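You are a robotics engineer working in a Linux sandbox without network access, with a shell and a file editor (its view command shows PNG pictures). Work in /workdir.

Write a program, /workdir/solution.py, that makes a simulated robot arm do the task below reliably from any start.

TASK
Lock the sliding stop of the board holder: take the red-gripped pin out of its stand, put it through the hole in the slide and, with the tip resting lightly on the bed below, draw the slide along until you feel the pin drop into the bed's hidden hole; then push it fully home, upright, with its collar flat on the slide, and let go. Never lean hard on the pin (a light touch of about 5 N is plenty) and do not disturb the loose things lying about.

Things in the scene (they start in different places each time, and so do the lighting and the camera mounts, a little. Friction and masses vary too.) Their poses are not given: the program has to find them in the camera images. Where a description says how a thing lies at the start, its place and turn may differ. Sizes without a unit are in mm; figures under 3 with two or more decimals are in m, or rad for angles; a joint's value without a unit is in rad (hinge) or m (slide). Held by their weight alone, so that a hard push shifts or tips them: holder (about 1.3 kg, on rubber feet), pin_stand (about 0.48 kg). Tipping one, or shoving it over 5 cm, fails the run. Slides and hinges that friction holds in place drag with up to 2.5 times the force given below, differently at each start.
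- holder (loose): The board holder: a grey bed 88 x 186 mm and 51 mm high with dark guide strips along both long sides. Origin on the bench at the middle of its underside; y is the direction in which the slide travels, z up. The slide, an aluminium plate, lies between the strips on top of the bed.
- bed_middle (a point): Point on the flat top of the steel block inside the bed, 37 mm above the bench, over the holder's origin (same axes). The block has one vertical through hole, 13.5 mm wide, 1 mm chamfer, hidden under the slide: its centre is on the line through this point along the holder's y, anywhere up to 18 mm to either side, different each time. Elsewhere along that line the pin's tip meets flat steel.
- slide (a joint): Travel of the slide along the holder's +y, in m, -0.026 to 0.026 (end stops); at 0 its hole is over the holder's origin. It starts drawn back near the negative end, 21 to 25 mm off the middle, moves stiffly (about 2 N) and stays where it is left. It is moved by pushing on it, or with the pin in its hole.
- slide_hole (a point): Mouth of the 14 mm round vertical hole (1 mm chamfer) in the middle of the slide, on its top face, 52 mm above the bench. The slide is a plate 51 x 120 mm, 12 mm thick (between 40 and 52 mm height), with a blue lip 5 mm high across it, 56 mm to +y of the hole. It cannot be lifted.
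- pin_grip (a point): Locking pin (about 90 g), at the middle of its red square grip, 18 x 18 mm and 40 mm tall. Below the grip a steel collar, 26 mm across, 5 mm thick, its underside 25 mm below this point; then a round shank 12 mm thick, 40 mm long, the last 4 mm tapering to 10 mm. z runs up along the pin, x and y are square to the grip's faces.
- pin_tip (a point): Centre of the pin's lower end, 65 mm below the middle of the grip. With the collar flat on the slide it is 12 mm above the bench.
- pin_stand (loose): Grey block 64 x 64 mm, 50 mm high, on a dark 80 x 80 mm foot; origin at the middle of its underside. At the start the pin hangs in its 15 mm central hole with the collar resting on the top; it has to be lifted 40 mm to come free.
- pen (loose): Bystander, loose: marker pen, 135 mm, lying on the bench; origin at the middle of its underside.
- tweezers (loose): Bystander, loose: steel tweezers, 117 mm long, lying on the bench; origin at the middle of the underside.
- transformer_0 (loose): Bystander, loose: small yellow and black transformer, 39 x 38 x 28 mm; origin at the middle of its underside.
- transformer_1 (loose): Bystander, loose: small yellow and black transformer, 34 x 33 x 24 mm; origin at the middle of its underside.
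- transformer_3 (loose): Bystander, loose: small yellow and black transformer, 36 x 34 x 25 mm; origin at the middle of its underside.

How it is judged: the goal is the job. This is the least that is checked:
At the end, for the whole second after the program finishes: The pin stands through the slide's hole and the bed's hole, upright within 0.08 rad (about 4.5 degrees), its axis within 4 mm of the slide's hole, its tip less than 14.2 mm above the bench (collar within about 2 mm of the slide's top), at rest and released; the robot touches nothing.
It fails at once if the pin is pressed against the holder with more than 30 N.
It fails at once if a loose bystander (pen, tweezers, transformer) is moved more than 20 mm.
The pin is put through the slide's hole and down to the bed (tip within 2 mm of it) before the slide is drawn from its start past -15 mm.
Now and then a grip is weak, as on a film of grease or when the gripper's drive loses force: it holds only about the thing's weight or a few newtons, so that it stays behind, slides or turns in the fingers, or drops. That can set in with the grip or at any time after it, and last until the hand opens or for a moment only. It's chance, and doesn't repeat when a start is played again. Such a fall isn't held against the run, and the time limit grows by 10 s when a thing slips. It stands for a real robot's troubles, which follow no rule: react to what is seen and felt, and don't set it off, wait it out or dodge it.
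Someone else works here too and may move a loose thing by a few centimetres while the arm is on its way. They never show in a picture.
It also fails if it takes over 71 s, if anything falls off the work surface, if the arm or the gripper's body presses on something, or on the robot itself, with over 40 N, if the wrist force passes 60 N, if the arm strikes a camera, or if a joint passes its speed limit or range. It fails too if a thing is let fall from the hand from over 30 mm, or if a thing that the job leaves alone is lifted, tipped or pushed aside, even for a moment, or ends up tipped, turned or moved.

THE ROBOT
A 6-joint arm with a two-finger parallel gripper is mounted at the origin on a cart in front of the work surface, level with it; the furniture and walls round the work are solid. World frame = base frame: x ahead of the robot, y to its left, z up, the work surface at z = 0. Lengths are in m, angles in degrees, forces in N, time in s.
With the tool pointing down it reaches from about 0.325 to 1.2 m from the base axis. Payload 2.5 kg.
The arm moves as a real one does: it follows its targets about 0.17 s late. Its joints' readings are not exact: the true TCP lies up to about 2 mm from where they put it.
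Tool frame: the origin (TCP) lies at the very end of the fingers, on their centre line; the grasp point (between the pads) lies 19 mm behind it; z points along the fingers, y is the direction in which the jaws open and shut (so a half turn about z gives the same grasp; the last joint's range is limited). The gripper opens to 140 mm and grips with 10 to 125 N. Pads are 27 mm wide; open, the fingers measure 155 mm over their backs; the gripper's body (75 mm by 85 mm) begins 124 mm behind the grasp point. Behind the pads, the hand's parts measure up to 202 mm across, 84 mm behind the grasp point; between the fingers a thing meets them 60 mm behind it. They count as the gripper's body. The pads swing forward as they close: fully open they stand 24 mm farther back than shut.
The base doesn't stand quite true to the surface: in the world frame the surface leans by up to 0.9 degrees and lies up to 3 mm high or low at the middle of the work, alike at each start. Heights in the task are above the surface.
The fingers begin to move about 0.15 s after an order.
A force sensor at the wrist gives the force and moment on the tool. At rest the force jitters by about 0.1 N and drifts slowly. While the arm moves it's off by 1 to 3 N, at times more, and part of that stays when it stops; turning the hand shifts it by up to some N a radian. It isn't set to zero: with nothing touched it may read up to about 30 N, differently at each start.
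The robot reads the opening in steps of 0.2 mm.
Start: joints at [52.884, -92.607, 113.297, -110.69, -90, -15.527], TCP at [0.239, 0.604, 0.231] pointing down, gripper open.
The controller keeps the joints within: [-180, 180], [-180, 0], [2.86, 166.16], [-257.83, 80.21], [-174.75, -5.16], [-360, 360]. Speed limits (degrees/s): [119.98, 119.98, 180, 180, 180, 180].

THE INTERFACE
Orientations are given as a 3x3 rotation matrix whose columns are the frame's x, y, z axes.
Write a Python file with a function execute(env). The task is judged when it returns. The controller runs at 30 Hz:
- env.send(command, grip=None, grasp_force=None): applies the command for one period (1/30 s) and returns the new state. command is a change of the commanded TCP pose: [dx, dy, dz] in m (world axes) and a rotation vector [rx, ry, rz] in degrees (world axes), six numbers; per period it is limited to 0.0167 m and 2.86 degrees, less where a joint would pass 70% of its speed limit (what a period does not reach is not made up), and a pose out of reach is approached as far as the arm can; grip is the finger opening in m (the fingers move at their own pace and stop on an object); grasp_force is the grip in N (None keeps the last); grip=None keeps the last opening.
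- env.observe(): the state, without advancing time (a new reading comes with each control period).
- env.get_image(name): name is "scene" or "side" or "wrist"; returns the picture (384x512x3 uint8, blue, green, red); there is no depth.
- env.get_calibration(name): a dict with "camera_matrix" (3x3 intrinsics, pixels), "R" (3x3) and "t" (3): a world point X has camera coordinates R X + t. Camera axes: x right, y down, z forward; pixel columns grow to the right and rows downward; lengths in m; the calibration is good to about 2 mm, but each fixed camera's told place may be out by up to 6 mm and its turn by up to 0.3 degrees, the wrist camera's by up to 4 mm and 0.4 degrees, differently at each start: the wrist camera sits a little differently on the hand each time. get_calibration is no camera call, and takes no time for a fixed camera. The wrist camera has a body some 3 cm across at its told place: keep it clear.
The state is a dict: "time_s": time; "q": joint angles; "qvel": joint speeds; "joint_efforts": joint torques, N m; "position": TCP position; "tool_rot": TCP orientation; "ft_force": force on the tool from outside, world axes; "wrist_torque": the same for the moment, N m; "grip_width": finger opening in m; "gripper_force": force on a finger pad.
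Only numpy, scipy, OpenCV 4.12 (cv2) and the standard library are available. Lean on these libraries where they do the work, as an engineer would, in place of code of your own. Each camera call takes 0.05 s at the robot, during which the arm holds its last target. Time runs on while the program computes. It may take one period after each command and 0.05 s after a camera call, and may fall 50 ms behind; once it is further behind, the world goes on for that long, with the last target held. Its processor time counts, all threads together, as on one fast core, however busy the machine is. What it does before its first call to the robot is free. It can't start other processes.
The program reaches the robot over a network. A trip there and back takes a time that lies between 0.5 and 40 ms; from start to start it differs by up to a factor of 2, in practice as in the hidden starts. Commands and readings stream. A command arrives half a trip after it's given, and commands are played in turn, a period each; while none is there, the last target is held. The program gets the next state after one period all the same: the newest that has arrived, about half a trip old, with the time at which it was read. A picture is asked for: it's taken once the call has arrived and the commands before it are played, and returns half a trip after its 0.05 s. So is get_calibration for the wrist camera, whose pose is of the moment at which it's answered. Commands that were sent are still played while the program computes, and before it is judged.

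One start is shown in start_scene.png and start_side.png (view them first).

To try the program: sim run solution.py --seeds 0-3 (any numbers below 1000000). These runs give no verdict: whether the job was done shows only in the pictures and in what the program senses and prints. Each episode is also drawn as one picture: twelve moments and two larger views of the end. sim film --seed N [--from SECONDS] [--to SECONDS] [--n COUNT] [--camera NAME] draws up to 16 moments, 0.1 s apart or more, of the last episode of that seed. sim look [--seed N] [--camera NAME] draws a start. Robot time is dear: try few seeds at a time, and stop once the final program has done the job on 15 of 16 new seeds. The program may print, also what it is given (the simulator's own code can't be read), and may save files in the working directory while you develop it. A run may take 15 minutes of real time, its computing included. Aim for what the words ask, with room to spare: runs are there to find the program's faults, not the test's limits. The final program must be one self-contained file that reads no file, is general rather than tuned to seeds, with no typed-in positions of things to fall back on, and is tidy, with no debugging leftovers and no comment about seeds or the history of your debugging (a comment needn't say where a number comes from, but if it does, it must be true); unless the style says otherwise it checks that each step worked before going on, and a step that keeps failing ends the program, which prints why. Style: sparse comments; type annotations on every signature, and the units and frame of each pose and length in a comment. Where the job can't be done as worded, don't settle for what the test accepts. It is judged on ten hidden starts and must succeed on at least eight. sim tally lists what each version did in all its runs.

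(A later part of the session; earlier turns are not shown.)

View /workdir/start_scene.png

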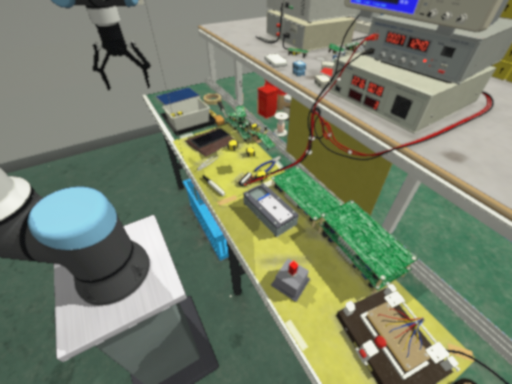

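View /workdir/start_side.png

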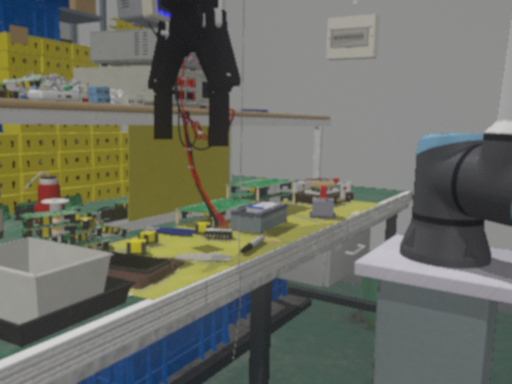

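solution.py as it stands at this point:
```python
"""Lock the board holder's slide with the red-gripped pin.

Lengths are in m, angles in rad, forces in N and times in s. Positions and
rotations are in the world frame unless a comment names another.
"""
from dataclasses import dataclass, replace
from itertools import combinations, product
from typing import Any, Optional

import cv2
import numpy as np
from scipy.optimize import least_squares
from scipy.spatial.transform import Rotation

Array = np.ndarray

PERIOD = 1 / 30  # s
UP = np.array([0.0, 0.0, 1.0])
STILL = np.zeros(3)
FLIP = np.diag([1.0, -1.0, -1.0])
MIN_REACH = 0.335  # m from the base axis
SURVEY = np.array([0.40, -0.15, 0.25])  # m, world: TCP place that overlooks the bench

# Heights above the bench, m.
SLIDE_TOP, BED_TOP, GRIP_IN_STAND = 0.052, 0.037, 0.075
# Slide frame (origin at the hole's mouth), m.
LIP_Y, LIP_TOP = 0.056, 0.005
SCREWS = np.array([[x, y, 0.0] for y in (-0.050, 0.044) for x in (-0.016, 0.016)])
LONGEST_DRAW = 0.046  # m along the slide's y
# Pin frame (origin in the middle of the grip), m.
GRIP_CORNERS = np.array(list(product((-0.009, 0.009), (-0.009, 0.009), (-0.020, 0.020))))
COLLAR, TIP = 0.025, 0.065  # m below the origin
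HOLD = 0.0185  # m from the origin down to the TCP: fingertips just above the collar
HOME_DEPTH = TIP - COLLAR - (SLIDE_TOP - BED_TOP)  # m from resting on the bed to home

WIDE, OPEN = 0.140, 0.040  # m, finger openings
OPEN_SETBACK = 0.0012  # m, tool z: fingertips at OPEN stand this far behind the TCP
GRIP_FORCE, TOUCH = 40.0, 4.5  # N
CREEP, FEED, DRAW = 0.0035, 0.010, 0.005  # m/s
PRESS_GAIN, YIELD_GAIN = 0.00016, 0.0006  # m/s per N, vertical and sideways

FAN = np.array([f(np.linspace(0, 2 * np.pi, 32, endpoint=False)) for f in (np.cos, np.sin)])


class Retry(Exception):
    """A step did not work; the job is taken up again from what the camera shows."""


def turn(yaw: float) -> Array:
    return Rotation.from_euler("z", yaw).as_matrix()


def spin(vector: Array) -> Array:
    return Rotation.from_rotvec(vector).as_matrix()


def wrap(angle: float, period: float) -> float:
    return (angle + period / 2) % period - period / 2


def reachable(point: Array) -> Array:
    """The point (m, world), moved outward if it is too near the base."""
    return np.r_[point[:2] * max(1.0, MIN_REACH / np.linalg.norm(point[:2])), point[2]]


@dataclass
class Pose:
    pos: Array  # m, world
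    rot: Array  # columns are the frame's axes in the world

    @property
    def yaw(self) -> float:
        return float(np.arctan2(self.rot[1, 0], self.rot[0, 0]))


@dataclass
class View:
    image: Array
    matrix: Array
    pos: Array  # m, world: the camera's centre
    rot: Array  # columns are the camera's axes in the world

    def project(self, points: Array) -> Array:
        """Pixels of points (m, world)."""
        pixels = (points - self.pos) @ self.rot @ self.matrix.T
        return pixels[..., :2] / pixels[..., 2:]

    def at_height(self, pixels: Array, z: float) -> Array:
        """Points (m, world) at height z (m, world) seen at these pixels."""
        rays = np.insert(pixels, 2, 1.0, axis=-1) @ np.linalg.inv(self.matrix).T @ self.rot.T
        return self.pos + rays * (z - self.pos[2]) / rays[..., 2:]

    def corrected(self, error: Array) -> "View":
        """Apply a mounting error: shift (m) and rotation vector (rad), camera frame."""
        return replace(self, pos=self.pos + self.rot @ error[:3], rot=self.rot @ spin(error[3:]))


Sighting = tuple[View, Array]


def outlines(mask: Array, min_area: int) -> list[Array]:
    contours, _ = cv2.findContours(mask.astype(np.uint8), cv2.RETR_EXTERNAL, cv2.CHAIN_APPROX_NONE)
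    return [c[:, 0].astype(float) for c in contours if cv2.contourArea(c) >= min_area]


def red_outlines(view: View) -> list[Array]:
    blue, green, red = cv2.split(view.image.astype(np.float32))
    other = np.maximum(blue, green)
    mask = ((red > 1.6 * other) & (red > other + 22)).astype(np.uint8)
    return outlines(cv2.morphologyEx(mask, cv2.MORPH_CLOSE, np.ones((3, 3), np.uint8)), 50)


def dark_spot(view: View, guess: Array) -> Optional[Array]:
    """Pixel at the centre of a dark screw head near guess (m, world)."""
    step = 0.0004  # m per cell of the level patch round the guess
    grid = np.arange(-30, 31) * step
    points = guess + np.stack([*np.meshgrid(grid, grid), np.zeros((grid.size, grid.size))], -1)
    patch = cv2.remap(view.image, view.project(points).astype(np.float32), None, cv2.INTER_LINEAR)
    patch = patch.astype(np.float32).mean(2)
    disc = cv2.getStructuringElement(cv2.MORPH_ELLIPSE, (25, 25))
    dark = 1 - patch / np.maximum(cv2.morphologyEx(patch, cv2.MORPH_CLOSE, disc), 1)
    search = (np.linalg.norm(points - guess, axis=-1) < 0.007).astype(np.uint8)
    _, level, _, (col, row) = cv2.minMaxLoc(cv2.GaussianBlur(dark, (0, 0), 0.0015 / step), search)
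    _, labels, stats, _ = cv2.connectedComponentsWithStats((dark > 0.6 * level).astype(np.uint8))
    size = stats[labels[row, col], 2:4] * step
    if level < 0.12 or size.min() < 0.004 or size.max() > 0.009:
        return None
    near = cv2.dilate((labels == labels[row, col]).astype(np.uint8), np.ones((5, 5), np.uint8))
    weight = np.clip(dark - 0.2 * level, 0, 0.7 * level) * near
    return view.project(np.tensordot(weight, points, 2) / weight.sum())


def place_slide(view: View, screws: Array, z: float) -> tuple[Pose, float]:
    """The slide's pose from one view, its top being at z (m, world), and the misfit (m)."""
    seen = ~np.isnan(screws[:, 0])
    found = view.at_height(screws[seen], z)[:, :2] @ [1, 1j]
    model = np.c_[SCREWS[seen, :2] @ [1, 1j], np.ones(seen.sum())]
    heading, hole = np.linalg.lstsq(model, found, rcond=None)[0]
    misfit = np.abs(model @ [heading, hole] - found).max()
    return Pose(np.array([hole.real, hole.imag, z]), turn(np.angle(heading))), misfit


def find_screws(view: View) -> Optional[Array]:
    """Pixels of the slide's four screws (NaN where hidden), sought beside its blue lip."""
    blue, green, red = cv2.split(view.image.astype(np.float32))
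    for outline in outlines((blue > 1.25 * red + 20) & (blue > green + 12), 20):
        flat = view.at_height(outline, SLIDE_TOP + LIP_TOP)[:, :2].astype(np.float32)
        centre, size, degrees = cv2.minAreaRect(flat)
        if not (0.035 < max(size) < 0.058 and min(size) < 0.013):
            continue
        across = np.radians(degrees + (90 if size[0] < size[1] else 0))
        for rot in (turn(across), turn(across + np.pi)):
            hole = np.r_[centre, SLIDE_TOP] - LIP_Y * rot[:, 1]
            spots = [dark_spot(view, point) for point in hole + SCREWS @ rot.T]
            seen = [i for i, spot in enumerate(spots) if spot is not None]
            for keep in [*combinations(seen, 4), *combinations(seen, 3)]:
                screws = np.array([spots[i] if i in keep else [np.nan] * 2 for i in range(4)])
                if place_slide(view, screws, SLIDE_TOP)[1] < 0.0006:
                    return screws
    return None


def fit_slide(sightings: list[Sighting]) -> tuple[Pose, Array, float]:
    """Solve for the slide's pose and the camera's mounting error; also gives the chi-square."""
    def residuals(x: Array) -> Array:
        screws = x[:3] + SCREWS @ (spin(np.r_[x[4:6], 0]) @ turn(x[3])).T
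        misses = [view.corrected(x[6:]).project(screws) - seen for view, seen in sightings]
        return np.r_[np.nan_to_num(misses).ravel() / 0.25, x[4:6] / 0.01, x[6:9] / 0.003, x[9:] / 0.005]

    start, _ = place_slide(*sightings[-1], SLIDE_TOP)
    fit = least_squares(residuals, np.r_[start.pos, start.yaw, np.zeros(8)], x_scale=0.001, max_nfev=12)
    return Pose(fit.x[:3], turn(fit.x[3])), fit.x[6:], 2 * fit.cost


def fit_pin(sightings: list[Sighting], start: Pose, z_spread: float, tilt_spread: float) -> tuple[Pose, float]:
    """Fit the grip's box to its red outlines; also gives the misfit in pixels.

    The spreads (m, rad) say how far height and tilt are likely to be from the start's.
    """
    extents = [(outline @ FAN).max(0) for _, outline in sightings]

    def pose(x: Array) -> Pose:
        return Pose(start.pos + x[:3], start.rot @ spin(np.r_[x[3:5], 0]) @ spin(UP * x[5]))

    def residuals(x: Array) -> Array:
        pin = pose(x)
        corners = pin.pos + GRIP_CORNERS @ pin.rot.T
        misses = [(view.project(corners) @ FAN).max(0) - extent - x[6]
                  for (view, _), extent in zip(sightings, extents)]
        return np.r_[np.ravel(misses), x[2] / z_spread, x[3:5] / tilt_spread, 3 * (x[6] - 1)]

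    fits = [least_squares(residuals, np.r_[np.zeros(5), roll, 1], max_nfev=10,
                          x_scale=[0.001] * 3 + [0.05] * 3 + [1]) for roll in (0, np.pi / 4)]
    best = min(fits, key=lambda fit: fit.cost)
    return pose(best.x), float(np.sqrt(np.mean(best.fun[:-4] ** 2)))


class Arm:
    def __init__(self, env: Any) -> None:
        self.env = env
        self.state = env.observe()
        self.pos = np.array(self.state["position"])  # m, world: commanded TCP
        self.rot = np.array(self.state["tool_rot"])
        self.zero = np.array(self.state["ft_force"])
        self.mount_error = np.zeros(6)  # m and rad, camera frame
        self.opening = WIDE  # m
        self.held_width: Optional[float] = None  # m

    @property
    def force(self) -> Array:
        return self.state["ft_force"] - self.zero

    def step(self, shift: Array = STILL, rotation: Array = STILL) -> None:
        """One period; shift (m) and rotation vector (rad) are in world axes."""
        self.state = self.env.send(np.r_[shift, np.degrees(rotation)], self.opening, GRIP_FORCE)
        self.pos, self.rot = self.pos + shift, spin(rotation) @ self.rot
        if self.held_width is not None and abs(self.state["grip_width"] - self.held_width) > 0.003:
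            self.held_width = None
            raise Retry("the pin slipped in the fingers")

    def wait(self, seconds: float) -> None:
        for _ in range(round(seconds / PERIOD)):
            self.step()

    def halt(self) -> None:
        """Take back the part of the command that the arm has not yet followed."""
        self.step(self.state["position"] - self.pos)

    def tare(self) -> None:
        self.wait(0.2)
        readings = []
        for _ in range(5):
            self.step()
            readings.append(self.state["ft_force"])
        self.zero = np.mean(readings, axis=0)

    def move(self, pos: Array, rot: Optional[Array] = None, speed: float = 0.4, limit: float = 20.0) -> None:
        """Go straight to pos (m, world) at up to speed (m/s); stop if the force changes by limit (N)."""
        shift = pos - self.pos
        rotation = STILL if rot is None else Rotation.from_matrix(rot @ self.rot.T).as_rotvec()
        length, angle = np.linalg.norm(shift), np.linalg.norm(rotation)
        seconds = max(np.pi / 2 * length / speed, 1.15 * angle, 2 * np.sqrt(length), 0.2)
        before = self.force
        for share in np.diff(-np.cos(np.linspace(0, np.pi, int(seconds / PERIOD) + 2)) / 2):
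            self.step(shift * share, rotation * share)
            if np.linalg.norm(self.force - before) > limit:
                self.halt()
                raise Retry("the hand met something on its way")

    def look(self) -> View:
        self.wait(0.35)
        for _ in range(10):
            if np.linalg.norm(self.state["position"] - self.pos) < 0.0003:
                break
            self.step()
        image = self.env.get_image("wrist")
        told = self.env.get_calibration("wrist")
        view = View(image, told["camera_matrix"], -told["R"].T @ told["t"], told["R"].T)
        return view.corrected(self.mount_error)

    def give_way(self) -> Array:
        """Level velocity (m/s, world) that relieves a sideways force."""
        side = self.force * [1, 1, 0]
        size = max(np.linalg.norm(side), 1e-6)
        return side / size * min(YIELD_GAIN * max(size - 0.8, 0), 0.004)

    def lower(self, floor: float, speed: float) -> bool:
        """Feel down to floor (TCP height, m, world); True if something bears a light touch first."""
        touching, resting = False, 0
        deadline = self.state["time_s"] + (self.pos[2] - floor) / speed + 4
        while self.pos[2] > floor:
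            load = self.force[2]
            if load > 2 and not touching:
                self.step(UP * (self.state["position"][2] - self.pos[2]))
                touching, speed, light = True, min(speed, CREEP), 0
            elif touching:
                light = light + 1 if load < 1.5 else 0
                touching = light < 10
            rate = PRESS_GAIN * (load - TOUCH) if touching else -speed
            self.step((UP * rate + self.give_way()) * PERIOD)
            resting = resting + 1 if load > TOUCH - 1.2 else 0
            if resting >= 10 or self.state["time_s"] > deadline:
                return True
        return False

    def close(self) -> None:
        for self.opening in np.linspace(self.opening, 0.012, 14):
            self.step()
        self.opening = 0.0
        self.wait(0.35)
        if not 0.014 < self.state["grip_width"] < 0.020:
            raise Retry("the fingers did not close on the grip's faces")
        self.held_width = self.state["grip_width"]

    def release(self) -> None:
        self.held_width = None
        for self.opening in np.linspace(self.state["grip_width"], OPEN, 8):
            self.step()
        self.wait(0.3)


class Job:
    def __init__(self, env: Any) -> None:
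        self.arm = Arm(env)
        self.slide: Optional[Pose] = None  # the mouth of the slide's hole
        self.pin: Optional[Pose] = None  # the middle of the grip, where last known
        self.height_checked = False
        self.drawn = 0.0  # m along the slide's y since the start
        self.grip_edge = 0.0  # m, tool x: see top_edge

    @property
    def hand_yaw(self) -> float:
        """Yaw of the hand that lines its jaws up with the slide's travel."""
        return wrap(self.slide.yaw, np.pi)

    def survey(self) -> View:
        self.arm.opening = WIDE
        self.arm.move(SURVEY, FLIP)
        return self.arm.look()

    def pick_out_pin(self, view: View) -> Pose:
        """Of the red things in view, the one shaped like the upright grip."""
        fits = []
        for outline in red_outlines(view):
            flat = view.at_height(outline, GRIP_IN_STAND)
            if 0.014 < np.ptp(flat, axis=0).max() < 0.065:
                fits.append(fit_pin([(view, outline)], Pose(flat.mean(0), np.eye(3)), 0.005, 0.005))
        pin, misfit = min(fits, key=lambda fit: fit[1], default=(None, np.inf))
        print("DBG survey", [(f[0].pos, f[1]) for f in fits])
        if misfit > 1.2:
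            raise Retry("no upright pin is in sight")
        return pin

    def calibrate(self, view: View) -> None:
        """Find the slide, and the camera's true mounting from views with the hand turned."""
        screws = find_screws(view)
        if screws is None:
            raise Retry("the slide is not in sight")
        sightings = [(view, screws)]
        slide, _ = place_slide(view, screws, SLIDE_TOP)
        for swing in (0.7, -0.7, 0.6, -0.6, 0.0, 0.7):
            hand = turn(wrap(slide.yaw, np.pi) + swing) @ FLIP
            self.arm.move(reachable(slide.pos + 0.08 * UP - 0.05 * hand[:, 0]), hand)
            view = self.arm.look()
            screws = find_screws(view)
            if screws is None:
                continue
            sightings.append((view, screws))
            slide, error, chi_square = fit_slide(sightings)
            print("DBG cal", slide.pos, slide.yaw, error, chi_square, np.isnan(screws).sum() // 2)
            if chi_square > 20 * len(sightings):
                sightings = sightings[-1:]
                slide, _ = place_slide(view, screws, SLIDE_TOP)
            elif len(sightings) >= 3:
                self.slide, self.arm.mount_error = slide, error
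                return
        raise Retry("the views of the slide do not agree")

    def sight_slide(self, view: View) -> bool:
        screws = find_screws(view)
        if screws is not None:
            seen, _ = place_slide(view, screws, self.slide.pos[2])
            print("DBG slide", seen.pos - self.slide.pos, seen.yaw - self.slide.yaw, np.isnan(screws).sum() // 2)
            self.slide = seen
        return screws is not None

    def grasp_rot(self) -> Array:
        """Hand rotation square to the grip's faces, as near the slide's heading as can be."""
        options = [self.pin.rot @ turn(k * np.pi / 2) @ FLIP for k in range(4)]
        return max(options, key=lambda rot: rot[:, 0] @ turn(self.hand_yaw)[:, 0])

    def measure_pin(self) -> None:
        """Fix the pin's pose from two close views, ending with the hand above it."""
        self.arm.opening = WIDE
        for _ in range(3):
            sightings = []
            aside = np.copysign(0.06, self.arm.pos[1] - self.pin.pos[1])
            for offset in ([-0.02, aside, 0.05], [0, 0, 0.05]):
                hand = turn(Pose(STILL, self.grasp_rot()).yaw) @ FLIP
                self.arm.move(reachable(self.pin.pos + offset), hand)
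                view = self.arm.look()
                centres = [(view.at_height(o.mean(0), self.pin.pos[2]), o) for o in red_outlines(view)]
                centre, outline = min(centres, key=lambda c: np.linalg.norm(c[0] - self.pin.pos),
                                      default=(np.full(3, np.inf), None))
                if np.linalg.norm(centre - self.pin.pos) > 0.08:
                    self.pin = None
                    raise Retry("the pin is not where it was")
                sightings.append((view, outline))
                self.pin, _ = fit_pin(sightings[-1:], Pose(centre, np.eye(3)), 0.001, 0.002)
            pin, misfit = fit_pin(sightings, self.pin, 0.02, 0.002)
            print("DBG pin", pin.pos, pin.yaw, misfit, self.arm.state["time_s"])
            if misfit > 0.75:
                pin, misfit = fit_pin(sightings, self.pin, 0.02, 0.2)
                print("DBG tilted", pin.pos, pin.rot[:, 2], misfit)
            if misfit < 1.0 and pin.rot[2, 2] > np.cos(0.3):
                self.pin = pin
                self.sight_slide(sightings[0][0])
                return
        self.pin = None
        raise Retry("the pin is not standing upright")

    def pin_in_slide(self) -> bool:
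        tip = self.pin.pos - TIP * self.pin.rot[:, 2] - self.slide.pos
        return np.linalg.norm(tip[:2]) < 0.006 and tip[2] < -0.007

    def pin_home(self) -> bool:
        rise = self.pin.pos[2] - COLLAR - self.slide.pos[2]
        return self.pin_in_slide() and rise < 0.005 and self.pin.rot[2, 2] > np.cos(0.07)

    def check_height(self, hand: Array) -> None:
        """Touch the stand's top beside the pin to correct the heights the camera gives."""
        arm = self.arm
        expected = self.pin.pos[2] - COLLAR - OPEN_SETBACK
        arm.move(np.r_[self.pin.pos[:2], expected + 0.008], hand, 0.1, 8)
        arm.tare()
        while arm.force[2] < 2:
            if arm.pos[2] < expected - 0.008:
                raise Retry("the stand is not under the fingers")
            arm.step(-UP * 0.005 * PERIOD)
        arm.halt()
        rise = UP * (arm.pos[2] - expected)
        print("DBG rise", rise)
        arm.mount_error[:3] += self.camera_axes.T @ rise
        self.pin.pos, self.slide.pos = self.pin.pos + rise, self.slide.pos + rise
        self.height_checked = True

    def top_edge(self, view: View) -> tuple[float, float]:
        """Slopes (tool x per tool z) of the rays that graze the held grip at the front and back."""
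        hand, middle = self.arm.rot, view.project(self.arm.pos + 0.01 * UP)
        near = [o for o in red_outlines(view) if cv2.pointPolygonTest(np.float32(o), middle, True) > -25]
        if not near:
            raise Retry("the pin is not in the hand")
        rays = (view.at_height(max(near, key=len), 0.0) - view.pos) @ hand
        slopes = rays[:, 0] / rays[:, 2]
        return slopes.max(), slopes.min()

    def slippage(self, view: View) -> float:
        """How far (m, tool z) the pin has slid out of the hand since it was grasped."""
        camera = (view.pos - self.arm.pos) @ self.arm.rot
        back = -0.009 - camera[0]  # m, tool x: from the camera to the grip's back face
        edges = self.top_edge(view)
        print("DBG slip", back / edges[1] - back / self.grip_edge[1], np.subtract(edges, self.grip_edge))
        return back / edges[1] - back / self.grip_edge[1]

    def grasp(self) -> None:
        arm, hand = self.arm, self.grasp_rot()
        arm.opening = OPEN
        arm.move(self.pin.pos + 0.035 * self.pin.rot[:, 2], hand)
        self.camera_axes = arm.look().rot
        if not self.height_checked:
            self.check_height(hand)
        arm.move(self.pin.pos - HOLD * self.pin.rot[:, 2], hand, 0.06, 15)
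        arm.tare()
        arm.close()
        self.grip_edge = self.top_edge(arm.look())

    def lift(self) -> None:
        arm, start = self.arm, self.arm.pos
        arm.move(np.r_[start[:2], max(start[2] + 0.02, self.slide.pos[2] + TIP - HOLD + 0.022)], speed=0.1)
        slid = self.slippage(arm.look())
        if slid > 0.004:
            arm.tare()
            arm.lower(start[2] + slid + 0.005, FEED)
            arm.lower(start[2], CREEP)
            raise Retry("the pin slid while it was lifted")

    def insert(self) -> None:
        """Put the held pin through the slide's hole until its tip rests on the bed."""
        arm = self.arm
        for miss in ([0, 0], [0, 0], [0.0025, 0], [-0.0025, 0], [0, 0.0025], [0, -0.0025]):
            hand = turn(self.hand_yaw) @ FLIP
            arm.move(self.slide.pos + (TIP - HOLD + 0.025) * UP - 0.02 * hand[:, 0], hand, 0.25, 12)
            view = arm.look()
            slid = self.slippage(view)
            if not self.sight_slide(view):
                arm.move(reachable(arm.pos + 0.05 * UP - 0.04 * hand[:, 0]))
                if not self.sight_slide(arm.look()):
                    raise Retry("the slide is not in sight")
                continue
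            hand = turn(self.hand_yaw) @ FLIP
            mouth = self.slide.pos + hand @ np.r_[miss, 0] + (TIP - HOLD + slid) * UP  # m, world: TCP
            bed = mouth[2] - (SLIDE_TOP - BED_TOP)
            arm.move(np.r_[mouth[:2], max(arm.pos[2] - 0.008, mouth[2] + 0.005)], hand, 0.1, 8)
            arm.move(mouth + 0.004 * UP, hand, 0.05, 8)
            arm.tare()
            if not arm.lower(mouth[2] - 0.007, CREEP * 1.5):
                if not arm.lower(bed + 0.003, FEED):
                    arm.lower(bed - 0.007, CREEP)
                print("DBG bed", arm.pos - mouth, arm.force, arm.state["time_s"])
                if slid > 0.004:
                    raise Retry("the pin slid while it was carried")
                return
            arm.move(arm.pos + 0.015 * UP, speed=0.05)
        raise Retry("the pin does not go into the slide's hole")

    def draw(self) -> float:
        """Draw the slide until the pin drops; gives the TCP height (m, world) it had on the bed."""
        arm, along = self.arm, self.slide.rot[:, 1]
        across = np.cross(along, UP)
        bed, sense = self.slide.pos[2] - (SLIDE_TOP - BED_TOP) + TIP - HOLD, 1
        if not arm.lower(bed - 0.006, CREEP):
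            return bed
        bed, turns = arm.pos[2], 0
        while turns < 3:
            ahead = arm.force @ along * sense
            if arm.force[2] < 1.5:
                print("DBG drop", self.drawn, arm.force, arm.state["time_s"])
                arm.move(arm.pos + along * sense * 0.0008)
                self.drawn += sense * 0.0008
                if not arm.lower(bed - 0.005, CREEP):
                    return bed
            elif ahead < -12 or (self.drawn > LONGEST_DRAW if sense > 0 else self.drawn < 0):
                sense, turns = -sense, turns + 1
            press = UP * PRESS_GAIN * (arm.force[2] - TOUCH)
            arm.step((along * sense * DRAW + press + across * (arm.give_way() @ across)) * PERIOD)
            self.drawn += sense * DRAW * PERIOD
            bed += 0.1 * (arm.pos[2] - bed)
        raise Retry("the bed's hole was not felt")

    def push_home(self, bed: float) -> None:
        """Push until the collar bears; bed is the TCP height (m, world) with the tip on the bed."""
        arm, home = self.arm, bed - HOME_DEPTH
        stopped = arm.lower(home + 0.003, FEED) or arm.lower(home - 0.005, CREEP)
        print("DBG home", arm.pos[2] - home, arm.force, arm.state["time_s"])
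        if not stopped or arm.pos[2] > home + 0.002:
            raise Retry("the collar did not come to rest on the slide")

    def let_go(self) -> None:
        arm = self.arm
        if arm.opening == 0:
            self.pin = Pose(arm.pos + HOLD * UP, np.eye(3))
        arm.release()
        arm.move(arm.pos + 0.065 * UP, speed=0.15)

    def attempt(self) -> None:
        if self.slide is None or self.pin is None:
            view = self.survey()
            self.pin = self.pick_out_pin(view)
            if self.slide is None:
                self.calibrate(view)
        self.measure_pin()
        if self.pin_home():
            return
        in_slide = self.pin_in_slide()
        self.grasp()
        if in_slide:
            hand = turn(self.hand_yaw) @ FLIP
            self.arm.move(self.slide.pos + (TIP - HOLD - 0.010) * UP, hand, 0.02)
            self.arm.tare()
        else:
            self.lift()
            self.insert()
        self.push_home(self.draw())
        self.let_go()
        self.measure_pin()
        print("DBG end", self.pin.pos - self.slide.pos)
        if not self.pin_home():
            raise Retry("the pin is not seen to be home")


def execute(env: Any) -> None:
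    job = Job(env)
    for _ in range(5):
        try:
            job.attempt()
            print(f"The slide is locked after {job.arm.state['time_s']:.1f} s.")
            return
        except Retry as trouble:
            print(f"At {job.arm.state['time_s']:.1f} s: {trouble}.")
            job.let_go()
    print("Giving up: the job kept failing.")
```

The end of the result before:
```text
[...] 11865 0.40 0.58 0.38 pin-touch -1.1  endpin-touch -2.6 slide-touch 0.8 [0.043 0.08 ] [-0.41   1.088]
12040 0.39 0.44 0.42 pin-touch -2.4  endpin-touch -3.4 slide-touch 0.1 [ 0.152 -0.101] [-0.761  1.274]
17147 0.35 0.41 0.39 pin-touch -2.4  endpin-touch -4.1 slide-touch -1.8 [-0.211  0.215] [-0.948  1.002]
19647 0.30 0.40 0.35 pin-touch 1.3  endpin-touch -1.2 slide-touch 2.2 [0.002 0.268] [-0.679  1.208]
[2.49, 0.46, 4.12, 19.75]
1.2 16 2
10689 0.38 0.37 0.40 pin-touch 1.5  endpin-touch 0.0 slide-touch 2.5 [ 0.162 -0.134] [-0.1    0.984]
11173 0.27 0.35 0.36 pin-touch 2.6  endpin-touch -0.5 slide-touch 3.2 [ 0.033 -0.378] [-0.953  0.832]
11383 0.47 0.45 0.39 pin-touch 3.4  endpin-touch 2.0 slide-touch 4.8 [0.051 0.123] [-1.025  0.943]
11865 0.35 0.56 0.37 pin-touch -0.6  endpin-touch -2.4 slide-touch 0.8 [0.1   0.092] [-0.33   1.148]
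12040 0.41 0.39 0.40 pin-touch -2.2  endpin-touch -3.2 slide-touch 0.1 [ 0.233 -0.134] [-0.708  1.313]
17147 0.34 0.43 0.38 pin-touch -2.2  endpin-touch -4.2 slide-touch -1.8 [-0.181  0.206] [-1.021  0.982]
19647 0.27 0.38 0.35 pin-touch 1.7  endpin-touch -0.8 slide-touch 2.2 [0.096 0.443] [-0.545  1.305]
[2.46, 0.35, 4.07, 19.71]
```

```bash
cd /workdir; python3 - <<'E'
s=open('solution.py').read()
def sub(a,b):
    global s
    assert s.count(a)==1,(a,s.count(a)); s=s.replace(a,b)
def block(a,b,new):
    global s
    i=s.index(a);j=s.index(b,i) if b else len(s); s=s[:i]+new+s[j:]
block("def red_outlines","def dark_spot",'''def red_outlines(view: View) -> list[Array]:
    """Outlines of the red things in view, to half a pixel."""
    blue, green, red = cv2.split(cv2.resize(view.image, None, fx=2, fy=2).astype(np.float32))
    other = np.maximum(blue, green)
    mask = ((red > 1.28 * other) & (red > other + 20)).astype(np.uint8)
    mask = cv2.morphologyEx(mask, cv2.MORPH_CLOSE, np.ones((5, 5), np.uint8))
    return [(outline - 0.5) / 2 for outline in outlines(mask, 200)]


''')
sub("3 * (x[6] - 1)]","3 * (x[6] - 0.5)]"); sub("np.r_[np.zeros(5), roll, 1]","np.r_[np.zeros(5), roll, 0.5]")
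sub("LONGEST_DRAW = 0.046  # m along the slide's y","TRAVEL = 0.052  # m along the slide's y, stop to stop")
sub("GRIP_FORCE, TOUCH = 40.0, 4.5  # N","GRIP_FORCE, TOUCH, BLOCKED, PIN_WEIGHT = 40.0, 4.5, 10.0, 0.9  # N\nCLEARANCE = 0.028  # m from the carried tip down to the slide's top")
block("    def lower(","    def close",'''    def lower(self, floor: float, speed: float) -> bool:
        """Feel down to floor (TCP height, m, world); True if something bears a light touch first."""
        deadline = self.state["time_s"] + (self.pos[2] - floor) / speed + 4
        touching = self.force[2] > 2
        loaded = unloaded = 0
        while self.pos[2] > floor:
            load = self.force[2]
            loaded = loaded + 1 if load > TOUCH - 1.2 else 0
            unloaded = unloaded + 1 if load < 1.5 else 0
            if loaded >= 8 or self.state["time_s"] > deadline:
                return True
            if load > 2 and not touching:
                self.step(UP * (self.state["position"][2] - self.pos[2]))
                touching, speed = True, min(speed, CREEP)
            touching = touching and unloaded < 10
            rate = PRESS_GAIN * (load - TOUCH) if touching else -speed
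            self.step((UP * rate + self.give_way()) * PERIOD)
        return False

''')
sub('''        self.held_width = self.state["grip_width"]
''','''        if self.grip_is_weak:
            raise Retry("the grip is weak")
        self.held_width = self.state["grip_width"]
        self.zero = self.zero - PIN_WEIGHT * UP
''')
sub('''    def step(self''','''    @property
    def grip_is_weak(self) -> bool:
        return self.state["gripper_force"] < GRIP_FORCE / 4

    def step(self''')
block("class Job:",None,'''class Job:
    def __init__(self, env: Any) -> None:
        self.arm = Arm(env)
        self.slide: Optional[Pose] = None  # the mouth of the slide's hole
        self.pin: Optional[Pose] = None  # the middle of the grip, where last known
        self.taken_from: Optional[Pose] = None  # the TCP at the grasp, while the pin is in the air
        self.height_checked = False
        self.grasp_depth = 0.0  # m, tool z: see grip_depth

    @property
    def slide_hand(self) -> Array:
        """Hand rotation that lines the jaws up with the slide's travel."""
        return turn(wrap(self.slide.yaw, np.pi)) @ FLIP

    @property
    def grasp_hand(self) -> Array:
        """Hand rotation square to the grip's faces and nearest to slide_hand."""
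        options = [self.pin.rot @ turn(k * np.pi / 2) @ FLIP for k in range(4)]
        return max(options, key=lambda rot: rot[:, 0] @ self.slide_hand[:, 0])

    def survey(self) -> None:
        """Find what is not yet known from high above the bench."""
        self.arm.opening = WIDE
        for offset in (0.0, 0.08, -0.08):
            self.arm.move(SURVEY + [0, offset, 0], FLIP)
            view = self.arm.look()
            self.pin, screws = find_pin(view), find_screws(view)
            if self.pin is not None and self.slide is None and screws is not None:
                self.calibrate([(view, screws)])
            if self.pin is not None and self.slide is not None:
                return
        raise Retry("no upright pin is in sight" if self.pin is None else "the slide is not in sight")

    def calibrate(self, sightings: list[Sighting]) -> None:
        """Fix the slide's pose and the camera's true mounting from views with the hand turned."""
        slide, _ = place_slide(*sightings[0], SLIDE_TOP)
        for swing in (0.7, -0.7, 0.0, 0.7, -0.7, 0.0):
            hand = turn(wrap(slide.yaw, np.pi) + swing) @ FLIP
            self.arm.move(reachable(slide.pos + 0.08 * UP - 0.05 * hand[:, 0]), hand)
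            view = self.arm.look()
            screws = find_screws(view)
            if screws is None:
                continue
            sightings.append((view, screws))
            slide, error, chi_square = fit_slide(sightings)
            print("DBG cal", slide.pos, slide.yaw, error, chi_square, np.isnan(screws).sum() // 2)
            while chi_square > 12 * len(sightings) and len(sightings) > 1:
                sightings.pop(0)  # the holder has been moved since that view
                slide, error, chi_square = fit_slide(sightings)
            if len(sightings) >= 3:
                self.slide, self.arm.mount_error = slide, error
                return
        raise Retry("the views of the slide do not agree")

    def sight_slide(self, view: View) -> bool:
        screws = find_screws(view)
        if screws is not None:
            self.slide, _ = place_slide(view, screws, self.slide.pos[2])
        return screws is not None

    def sight_pin(self, offset: Array) -> Sighting:
        """Look at the pin with the TCP at offset (m, world axes) from it."""
        hand = turn(Pose(STILL, self.grasp_hand).yaw) @ FLIP
        self.arm.move(reachable(self.pin.pos + offset), hand)
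        view = self.arm.look()
        pin, self.pin = self.pin, None
        reds = [(view.at_height(outline.mean(0), pin.pos[2]), outline) for outline in red_outlines(view)]
        reds = [red for red in reds if np.linalg.norm(red[0] - pin.pos) < 0.08 and grip_sized(view, red[1])]
        if not reds:
            raise Retry("the pin is not where it was")
        centre, outline = min(reds, key=lambda red: np.linalg.norm(red[0] - pin.pos))
        self.pin, _ = fit_pin([(view, outline)], Pose(centre, np.eye(3)), 0.001, 0.002)
        return view, outline

    def measure_pin(self) -> None:
        """Fix the pin's pose from two close views, ending with the hand above it."""
        self.arm.opening = WIDE
        for _ in range(3):
            aside = np.copysign(0.06, self.arm.pos[1] - self.pin.pos[1])
            sightings = [self.sight_pin(np.array([-0.02, aside, 0.05])), self.sight_pin(0.05 * UP)]
            pin, misfit = fit_pin(sightings, self.pin, 0.02, 0.002)
            print("DBG pin", pin.pos, pin.yaw, misfit, self.arm.state["time_s"])
            if misfit > 0.75:
                pin, misfit = fit_pin(sightings, self.pin, 0.02, 0.2)
                print("DBG tilted", pin.pos, pin.rot[:, 2], misfit)
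            if misfit < 0.9 and pin.rot[2, 2] > np.cos(0.3):
                self.pin = pin
                self.sight_slide(sightings[1][0]) or self.sight_slide(sightings[0][0])
                return
        self.pin = None
        raise Retry("the pin is not standing upright")

    def pin_in_slide(self) -> bool:
        tip = self.pin.pos - TIP * self.pin.rot[:, 2] - self.slide.pos
        return np.linalg.norm(tip[:2]) < 0.010 and tip[2] < -0.007

    def pin_home(self) -> bool:
        gap = self.pin.pos[2] - COLLAR - self.slide.pos[2]
        return self.pin_in_slide() and gap < 0.004 and self.pin.rot[2, 2] > np.cos(0.07)

    def check_height(self) -> None:
        """Touch the stand's top beside the pin to correct the heights the camera gives."""
        arm = self.arm
        expected = self.pin.pos[2] - COLLAR - OPEN_SETBACK  # m, world: TCP height
        arm.move(np.r_[self.pin.pos[:2], expected + 0.008], speed=0.1, limit=8)
        arm.tare()
        while arm.force[2] < 1.5:
            if arm.pos[2] < expected - 0.008:
                raise Retry("the stand is not under the fingers")
            arm.step(-UP * 0.005 * PERIOD)
        arm.halt()
        rise = UP * (arm.pos[2] - expected)
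        print("DBG rise", rise)
        arm.mount_error[:3] += arm.camera_in_hand.T @ arm.rot.T @ rise
        self.pin.pos, self.slide.pos = self.pin.pos + rise, self.slide.pos + rise
        self.height_checked = True

    def grip_depth(self, view: View) -> float:
        """Distance (m, tool z) from the camera to the held grip's top, from its far edge."""
        arm = self.arm
        middle = view.project(arm.pos + 0.01 * UP)
        held = [o for o in red_outlines(view) if cv2.pointPolygonTest(np.float32(o), middle, True) > -15]
        if not held:
            arm.held_width = None
            raise Retry("the pin is not in the hand")
        rays = (view.at_height(max(held, key=len), 0.0) - view.pos) @ arm.rot
        far_face = GRIP_CORNERS[:, 0].min() - (view.pos - arm.pos) @ arm.rot[:, 0]
        return far_face / (rays[:, 0] / rays[:, 2]).min()

    def grasp(self) -> None:
        arm, axis = self.arm, self.pin.rot[:, 2]
        arm.opening = OPEN
        arm.move(self.pin.pos + 0.035 * axis, self.grasp_hand)
        arm.wait(0.35)
        if not self.height_checked:
            self.check_height()
        arm.move(self.pin.pos - HOLD * axis, speed=0.06, limit=15)
        arm.tare()
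        arm.close()
        self.grasp_depth = self.grip_depth(arm.look())

    def lift(self) -> None:
        arm = self.arm
        self.taken_from = Pose(arm.pos, arm.rot)
        height = max(arm.pos[2] + 0.02, self.slide.pos[2] + TIP - HOLD + CLEARANCE)
        arm.move(np.r_[arm.pos[:2], height], speed=0.1)
        slid = self.grip_depth(arm.look()) - self.grasp_depth
        print("DBG lift", slid, arm.state["gripper_force"])
        if slid > 0.004 or arm.grip_is_weak:
            raise Retry("the grip gave way as the pin was lifted")

    def put_back(self) -> None:
        arm, place = self.arm, self.taken_from
        if np.linalg.norm((place.pos - arm.pos)[:2]) > 0.002:
            arm.move(np.r_[arm.pos[:2], self.slide.pos[2] + TIP + CLEARANCE], speed=0.1)
            arm.move(np.r_[place.pos[:2], arm.pos[2]], place.rot, 0.25)
        slid = self.grip_depth(arm.look()) - self.grasp_depth
        arm.tare()
        arm.lower(place.pos[2] + max(slid, 0) + 0.006, 2 * FEED)

    def insert(self) -> None:
        """Put the held pin through the slide's hole until its tip rests on the bed."""
        arm = self.arm
        for miss in ([0, 0], [0, 0], [0.0025, 0], [-0.0025, 0], [0, 0.0025], [0, -0.0025]):  # m, tool x, y
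            hand = self.slide_hand
            above = self.slide.pos + (TIP - HOLD + CLEARANCE) * UP - 0.02 * hand[:, 0]
            arm.move(np.r_[above[:2], max(above[2], arm.pos[2])], hand, 0.25, 12)
            view = arm.look()
            slid = self.grip_depth(view) - self.grasp_depth
            if not self.sight_slide(view):
                arm.move(reachable(above + 0.04 * UP - 0.05 * hand[:, 0]))
                if not self.sight_slide(arm.look()):
                    raise Retry("the slide is not in sight")
                continue
            mouth = self.slide.pos + hand @ np.r_[miss, 0] + (TIP - HOLD + slid) * UP  # m, world: TCP
            arm.move(np.r_[mouth[:2], max(arm.pos[2] - 0.01, mouth[2] + 0.008)], self.slide_hand, 0.1, 8)
            arm.move(mouth + 0.004 * UP, speed=0.05, limit=8)
            arm.tare()
            if arm.lower(mouth[2] - 0.008, 1.5 * CREEP):
                arm.move(arm.pos + CLEARANCE * UP, speed=0.1)
                continue
            self.taken_from = None
            if arm.lower(mouth[2] - SLIDE_TOP + BED_TOP - 0.009, CREEP) and slid > 0.004:
                raise Retry("the pin slid while it was carried")
            print("DBG bed", arm.pos - mouth, slid, arm.force, arm.state["time_s"])
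            return
        raise Retry("the pin does not go into the slide's hole")

    def straighten(self) -> None:
        """Stand the pin, grasped while in the slide's hole, upright and just off the bed."""
        height = max(self.arm.pos[2], self.slide.pos[2] + BED_TOP - SLIDE_TOP + TIP - HOLD - 0.003)
        self.arm.move(np.r_[self.slide.pos[:2], height + 0.002], self.slide_hand, 0.02, 15)

    def draw(self) -> float:
        """Draw the slide until the pin drops; gives the TCP height (m, world) it had on the bed."""
        arm, along = self.arm, self.slide.rot[:, 1]
        across = np.cross(along, UP)
        bed = self.slide.pos[2] + BED_TOP - SLIDE_TOP + TIP - HOLD
        if not arm.lower(bed - 0.009, CREEP):
            return bed
        bed = arm.pos[2]
        for way in (along, -along, along):
            start = arm.pos
            while arm.force @ way > -BLOCKED and (arm.pos - start) @ way < TRAVEL + 0.003:
                if arm.force[2] < 1.5:
                    print("DBG drop", (arm.pos - start) @ way, arm.force, arm.state["time_s"])
                    arm.move(arm.pos + 0.0008 * way)
                    if not arm.lower(bed - 0.005, CREEP):
                        return bed
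                press = UP * PRESS_GAIN * (arm.force[2] - TOUCH)
                arm.step((way * DRAW + press + across * (arm.give_way() @ across)) * PERIOD)
                bed += 0.1 * (arm.pos[2] - bed)
            arm.move(arm.pos - 0.002 * way)
            if way is not along and (arm.pos - start) @ way < 0.01:
                raise Retry("the slide is held fast")
        raise Retry("the bed's hole was not felt")

    def push_home(self, bed: float) -> None:
        """Push until the collar bears; bed is the TCP height (m, world) with the tip on the bed."""
        arm, home = self.arm, bed - HOME_DEPTH
        floor = min(home - 0.005, self.slide.pos[2] - 0.002)
        stopped = arm.lower(home + 0.003, FEED) or arm.lower(floor, CREEP)
        print("DBG home", arm.pos[2] - home, arm.force, arm.state["time_s"])
        if not stopped or arm.pos[2] > home + 0.002:
            raise Retry("the collar did not come to rest on the slide")

    def let_go(self) -> None:
        """Open the hand, the pin being first put back if it is in the air, and rise clear."""
        arm = self.arm
        if self.taken_from is not None and arm.held_width is not None:
            with suppress(Retry):
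                self.put_back()
        if self.taken_from is None and arm.opening == 0:
            self.pin = Pose(arm.pos + HOLD * UP, turn(Pose(STILL, arm.rot).yaw))
        self.taken_from = None
        if arm.opening == 0:
            arm.release()
        if arm.pos[2] < 0.15:
            arm.move(np.r_[arm.pos[:2], min(arm.pos[2] + 0.07, 0.15)], speed=0.15, limit=np.inf)

    def attempt(self) -> None:
        if self.slide is None or self.pin is None:
            self.survey()
        self.measure_pin()
        if self.pin_home():
            return
        in_slide = self.pin_in_slide()
        self.grasp()
        if in_slide:
            self.straighten()
        else:
            self.lift()
            self.insert()
        self.push_home(self.draw())
        self.let_go()
        self.measure_pin()
        print("DBG end", self.pin.pos - self.slide.pos)
        if not self.pin_home():
            raise Retry("the pin is not seen to be home")


def execute(env: Any) -> None:
    job = Job(env)
    for _ in range(5):
        try:
            job.attempt()
            print(f"The slide is locked after {job.arm.state['time_s']:.1f} s.")
            return
        except Retry as trouble:
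            print(f"At {job.arm.state['time_s']:.1f} s: {trouble}.")
            job.let_go()
    print("Giving up: the job kept failing.")
''')
sub('''class Arm:''','''def grip_sized(view: View, outline: Array) -> bool:
    return 0.014 < np.ptp(view.at_height(outline, GRIP_IN_STAND), axis=0).max() < 0.065


def find_pin(view: View) -> Optional[Pose]:
    """Of the red things in view, the one shaped like the upright grip."""
    fits = [fit_pin([(view, o)], Pose(view.at_height(o.mean(0), GRIP_IN_STAND), np.eye(3)), 0.01, 0.005)
            for o in red_outlines(view) if grip_sized(view, o)]
    pin, misfit = min(fits, key=lambda fit: fit[1], default=(None, np.inf))
    return pin if misfit < 1.3 else None


class Arm:''')
sub("        self.opening = WIDE  # m\n","        self.camera_in_hand = self.rot.T @ env.get_calibration(\"wrist\")[\"R\"].T  # camera axes, tool frame\n        self.opening = WIDE  # m\n")
sub("from dataclasses","from contextlib import suppress\nfrom dataclasses")
open('solution.py','w').write(s)
E
cat solution.py wrap.py > dev.py; sim run dev.py --seeds 9-18 | grep -v "DBG \(cal\|rise\)\|drawn"
```

```text
seed 9: ran (44.74 s, 0.16 s of it while the program computed)
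  peaks (forces smoothed over 0.04 s; joint_speed as a share of its limit): {'wrist_N': 9.45, 'joint_speed': 0.55}; upsets: ['holder was moved 22 mm at 4.2 s']
  printed:
    DBG pin [ 0.4609 -0.0116  0.0758] 0.034709710935586724 0.4340681070021723 10.625
    DBG lift -0.000569850104360281 38.86914610862732
    DBG bed [-0.      0.     -0.0153] -0.0003829234139974269 [-0.5303  0.798   4.2666] 26.9167
    DBG drop 0.03950000000000023 [ 0.7262 -2.2681  1.1628] 35.05
    DBG home 0.0004040908746899205 [-0.3454  0.6875  4.1036] 40.0833
    DBG pin [ 0.3958 -0.267   0.0807] 0.15918309188634208 0.8291855658333571 43.2917
    DBG tilted [ 0.3959 -0.2673  0.0806] [0.0117 0.054  0.9985] 0.6800050668443547
    DBG end [-0.0003  0.0012  0.0259]
    The slide is locked after 43.3 s.
    log d/run_99421.pkl
seed 10: ran (41.08 s, 0.15 s of it while the program computed)
  peaks (forces smoothed over 0.04 s; joint_speed as a share of its limit): {'wrist_N': 8.76, 'joint_speed': 0.55}
  printed:
    DBG pin [ 0.4054 -0.194   0.0733] 0.43602616884892326 0.4479142944566583 9.5833
    DBG lift -0.00016170257481806782 38.869746923446655
    DBG bed [ 0.      0.     -0.0162] -0.0002951040400360483 [-0.4376  0.4703  4.2534] 24.4417
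    DBG drop 0.0335 [ 0.2479 -1.6046  0.8487] 31.375
    DBG home 0.0002153028570294896 [-0.6378 -0.2347  4.1971] 36.475
    DBG pin [ 0.4476 -0.005   0.0731] -0.1584929116107666 0.3457773233707715 39.6417
    DBG end [-0.0005  0.0016  0.0199]
    The slide is locked after 39.6 s.
    log d/run_16177.pkl
seed 11: ran (35.68 s, 0.12 s of it while the program computed)
  peaks (forces smoothed over 0.04 s; joint_speed as a share of its limit): {'wrist_N': 8.86, 'joint_speed': 0.55}
  printed:
    DBG pin [ 0.4452 -0.2784  0.0754] 1.3061050839522097 0.34848281306672313 8.8833
    DBG lift -0.0005147893572456097 38.867000341415405
    DBG bed [-0.      0.     -0.0146] -0.0012727287524928743 [-0.5517  0.4752  4.0815] 23.5833
    DBG drop 0.010833333333333242 [-0.4849 -1.4315  0.5986] 25.9833
    DBG home 0.00016076042554915432 [-0.8166  0.3844  4.6548] 31.0833
    DBG pin [ 0.4213 -0.0979  0.0754] -0.26325102932484146 0.41802035087599615 34.2583
    DBG end [-0.0001  0.0019  0.0223]
    The slide is locked after 34.3 s.
    log d/run_97727.pkl
seed 12: ran (40.06 s, 0.19 s of it while the program computed)
  peaks (forces smoothed over 0.04 s; joint_speed as a share of its limit): {'wrist_N': 9.73, 'joint_speed': 0.55}
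  printed:
    DBG pin [0.4433 0.0478 0.076 ] 0.905332772585545 0.360350779421794 9.1083
    DBG lift -0.0014758301468779378 38.91381919384003
    DBG bed [-0.0001  0.0001 -0.0165] 0.00031063926117050333 [-0.6909  0.6246  4.1295] 25.825
    DBG drop 0.020999999999999783 [-0.3834 -2.8409  1.2626] 30.2583
    DBG home 0.0003176973411453052 [-0.4974  0.2689  4.1597] 35.3583
    DBG pin [ 0.4513 -0.2066  0.0771] -0.15925866293971086 0.4058547051581409 38.6083
    DBG end [-0.      0.0017  0.0225]
    The slide is locked after 38.6 s.
    log d/run_9546.pkl
seed 13: ran (43.88 s, 0.17 s of it while the program computed)
  peaks (forces smoothed over 0.04 s; joint_speed as a share of its limit): {'wrist_N': 8.43, 'joint_speed': 0.55}; upsets: ['holder was moved 32 mm at 3.9 s']
  printed:
    DBG pin [0.4256 0.0096 0.0751] 0.7881052690093784 0.3945337907320927 10.4667
    DBG lift -0.0005242428644510189 38.86348843574524
    DBG bed [-0.0002  0.0001 -0.0164] -0.0005060336980408919 [-0.989   0.7316  4.1643] 27.0167
    DBG drop 0.0346666666666667 [ 0.0604 -1.6504  0.5147] 34.1833
    DBG home 0.0003325005952208235 [-0.6852  0.6927  4.2702] 39.2833
    DBG pin [ 0.4412 -0.2461  0.0772] -0.11996476608915951 0.41014120010644367 42.45
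    DBG end [-0.0009  0.0016  0.0213]
    The slide is locked after 42.5 s.
    log d/run_13757.pkl
seed 14: ran (70.37 s, 0.21 s of it while the program computed)
  peaks (forces smoothed over 0.04 s; joint_speed as a share of its limit): {'wrist_N': 8.75, 'joint_speed': 0.55}
  printed:
    DBG pin [0.4378 0.0047 0.0754] 0.6099348442253167 0.4334274665674778 9.7417
    DBG lift 0.008430211954196798 38.88008952140808
    At 17.1 s: the grip gave way as the pin was lifted.
    DBG pin [0.438  0.0044 0.073 ] 0.5901998729100276 0.3833378970933238 24.0333
    DBG lift 0.004109473153116716 9.301273226737976
    At 29.2 s: the grip gave way as the pin was lifted.
    DBG pin [0.4379 0.0044 0.0724] 0.5925102048953141 0.4015024395141111 32.2
    DBG lift 0.003954242051101536 38.86309325695038
    At 47.9 s: the pin slid while it was carried.
    DBG pin [ 0.4751 -0.2624  0.1033] 0.19289339368055944 0.4119332173223873 51.1083
    DBG drop 0.018666666666667154 [ 0.5354 -1.9234  0.9508] 60.525
    DBG home 0.00024930509940325474 [-0.4805  0.2293  3.6104] 65.6917
    DBG pin [ 0.4713 -0.2442  0.0766] 0.2321533168862515 0.3985078315921108 68.9
    DBG end [-0.0005  0.0013  0.0222]
    The slide is locked after 68.9 s.
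    log d/run_16320.pkl
seed 15: ran (38.49 s, 0.23 s of it while the program computed)
  peaks (forces smoothed over 0.04 s; joint_speed as a share of its limit): {'wrist_N': 8.48, 'joint_speed': 0.55}
  printed:
    DBG pin [ 0.4954 -0.3388  0.0798] 0.05620182811149892 0.4095193215630601 9.2917
    DBG lift -0.0002692677721112813 38.87075185775757
    DBG bed [-0.      0.     -0.0155] -0.0011801097480855227 [-0.5571  0.4034  3.9448] 25.5583
    DBG drop 0.0036666666666666623 [-1.4595 -2.9439  1.4824] 26.525
    DBG home 0.000149778765233248 [-0.7001  0.2675  4.3148] 31.5917
    DBG pin [ 0.4197 -0.0942  0.0788] -0.25138480322112516 0.978389941003595 34.7667
    DBG tilted [ 0.4196 -0.0944  0.0787] [0.0566 0.0473 0.9973] 0.7755120896482797
    DBG end [-0.0002  0.001   0.025 ]
    At 34.8 s: the pin is not seen to be home.
    DBG pin [ 0.4195 -0.0931  0.0754] -0.2503301214115037 0.4209535206710311 37.05
    The slide is locked after 37.0 s.
    log d/run_12022.pkl
seed 16: ran (44.37 s, 0.15 s of it while the program computed)
  peaks (forces smoothed over 0.04 s; joint_speed as a share of its limit): {'wrist_N': 9.87, 'joint_speed': 0.55}; upsets: ['holder was moved 20 mm at 3.9 s']
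  printed:
    DBG pin [ 0.4261 -0.0135  0.0759] 0.01598952342997057 0.4072087570970407 10.4083
    DBG lift 0.0021428623693132975 45.472151041030884
    DBG bed [-0.      0.     -0.0161] 0.0030217685475581735 [-0.4465  0.794   4.0859] 26.5583
    DBG drop 0.039333333333333276 [-0.0676 -3.271   0.8111] 34.6583
    DBG home 0.00044197911782963006 [-0.6987  0.6985  4.308 ] 39.725
    DBG pin [ 0.4775 -0.2284  0.0806] -0.04997864623164906 0.8176750422749984 42.9
    DBG tilted [ 0.4775 -0.2286  0.0807] [0.023  0.0459 0.9987] 0.6792303977417801
    DBG end [-0.0004  0.0012  0.0254]
    The slide is locked after 42.9 s.
    log d/run_7470.pkl
seed 17: ran (41.64 s, 0.14 s of it while the program computed)
  peaks (forces smoothed over 0.04 s; joint_speed as a share of its limit): {'wrist_N': 9.62, 'joint_speed': 0.58}
  printed:
    DBG pin [ 0.3966 -0.2104  0.0789] 0.09244806315060851 0.39339527067501684 9.1417
    DBG lift 0.0005519587548729055 38.86566996574402
    DBG bed [-0.      0.     -0.0156] -0.0003718079337419744 [-0.4943  0.3484  4.1465] 25.025
    DBG drop 0.032833333333333346 [-0.1005 -2.5244  0.9388] 31.825
    DBG home 0.0002316102792658814 [-0.9618  0.0166  4.2852] 36.9583
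    DBG pin [ 0.441  -0.0021  0.0736] -0.06329727432025815 0.36622153808295027 40.1667
    DBG end [-0.0008  0.0016  0.0211]
    The slide is locked after 40.2 s.
    log d/run_12934.pkl
seed 18: ran (43.72 s, 0.15 s of it while the program computed)
  peaks (forces smoothed over 0.04 s; joint_speed as a share of its limit): {'wrist_N': 8.59, 'joint_speed': 0.55}; upsets: ['holder was moved 35 mm at 4.0 s']
  printed:
    DBG pin [0.4346 0.0011 0.0764] 0.6277583562954474 0.3563150963879685 10.0917
    DBG lift 0.00047390409906353237 38.85919690132141
    DBG bed [-0.      0.     -0.0169] 0.00029885820431074794 [-0.5569  0.6245  4.1853] 26.2333
    DBG drop 0.037666666666666675 [-0.3039 -1.6549  0.4961] 34.0
    DBG home 0.0002675205793496588 [-0.7669  0.3613  4.2587] 39.0667
    DBG pin [ 0.5077 -0.1372  0.0763] -0.24257450944560008 0.2986158330635876 42.2417
    DBG end [-0.0008  0.0017  0.0213]
    The slide is locked after 42.2 s.
    log d/run_6877.pkl
10 run
```

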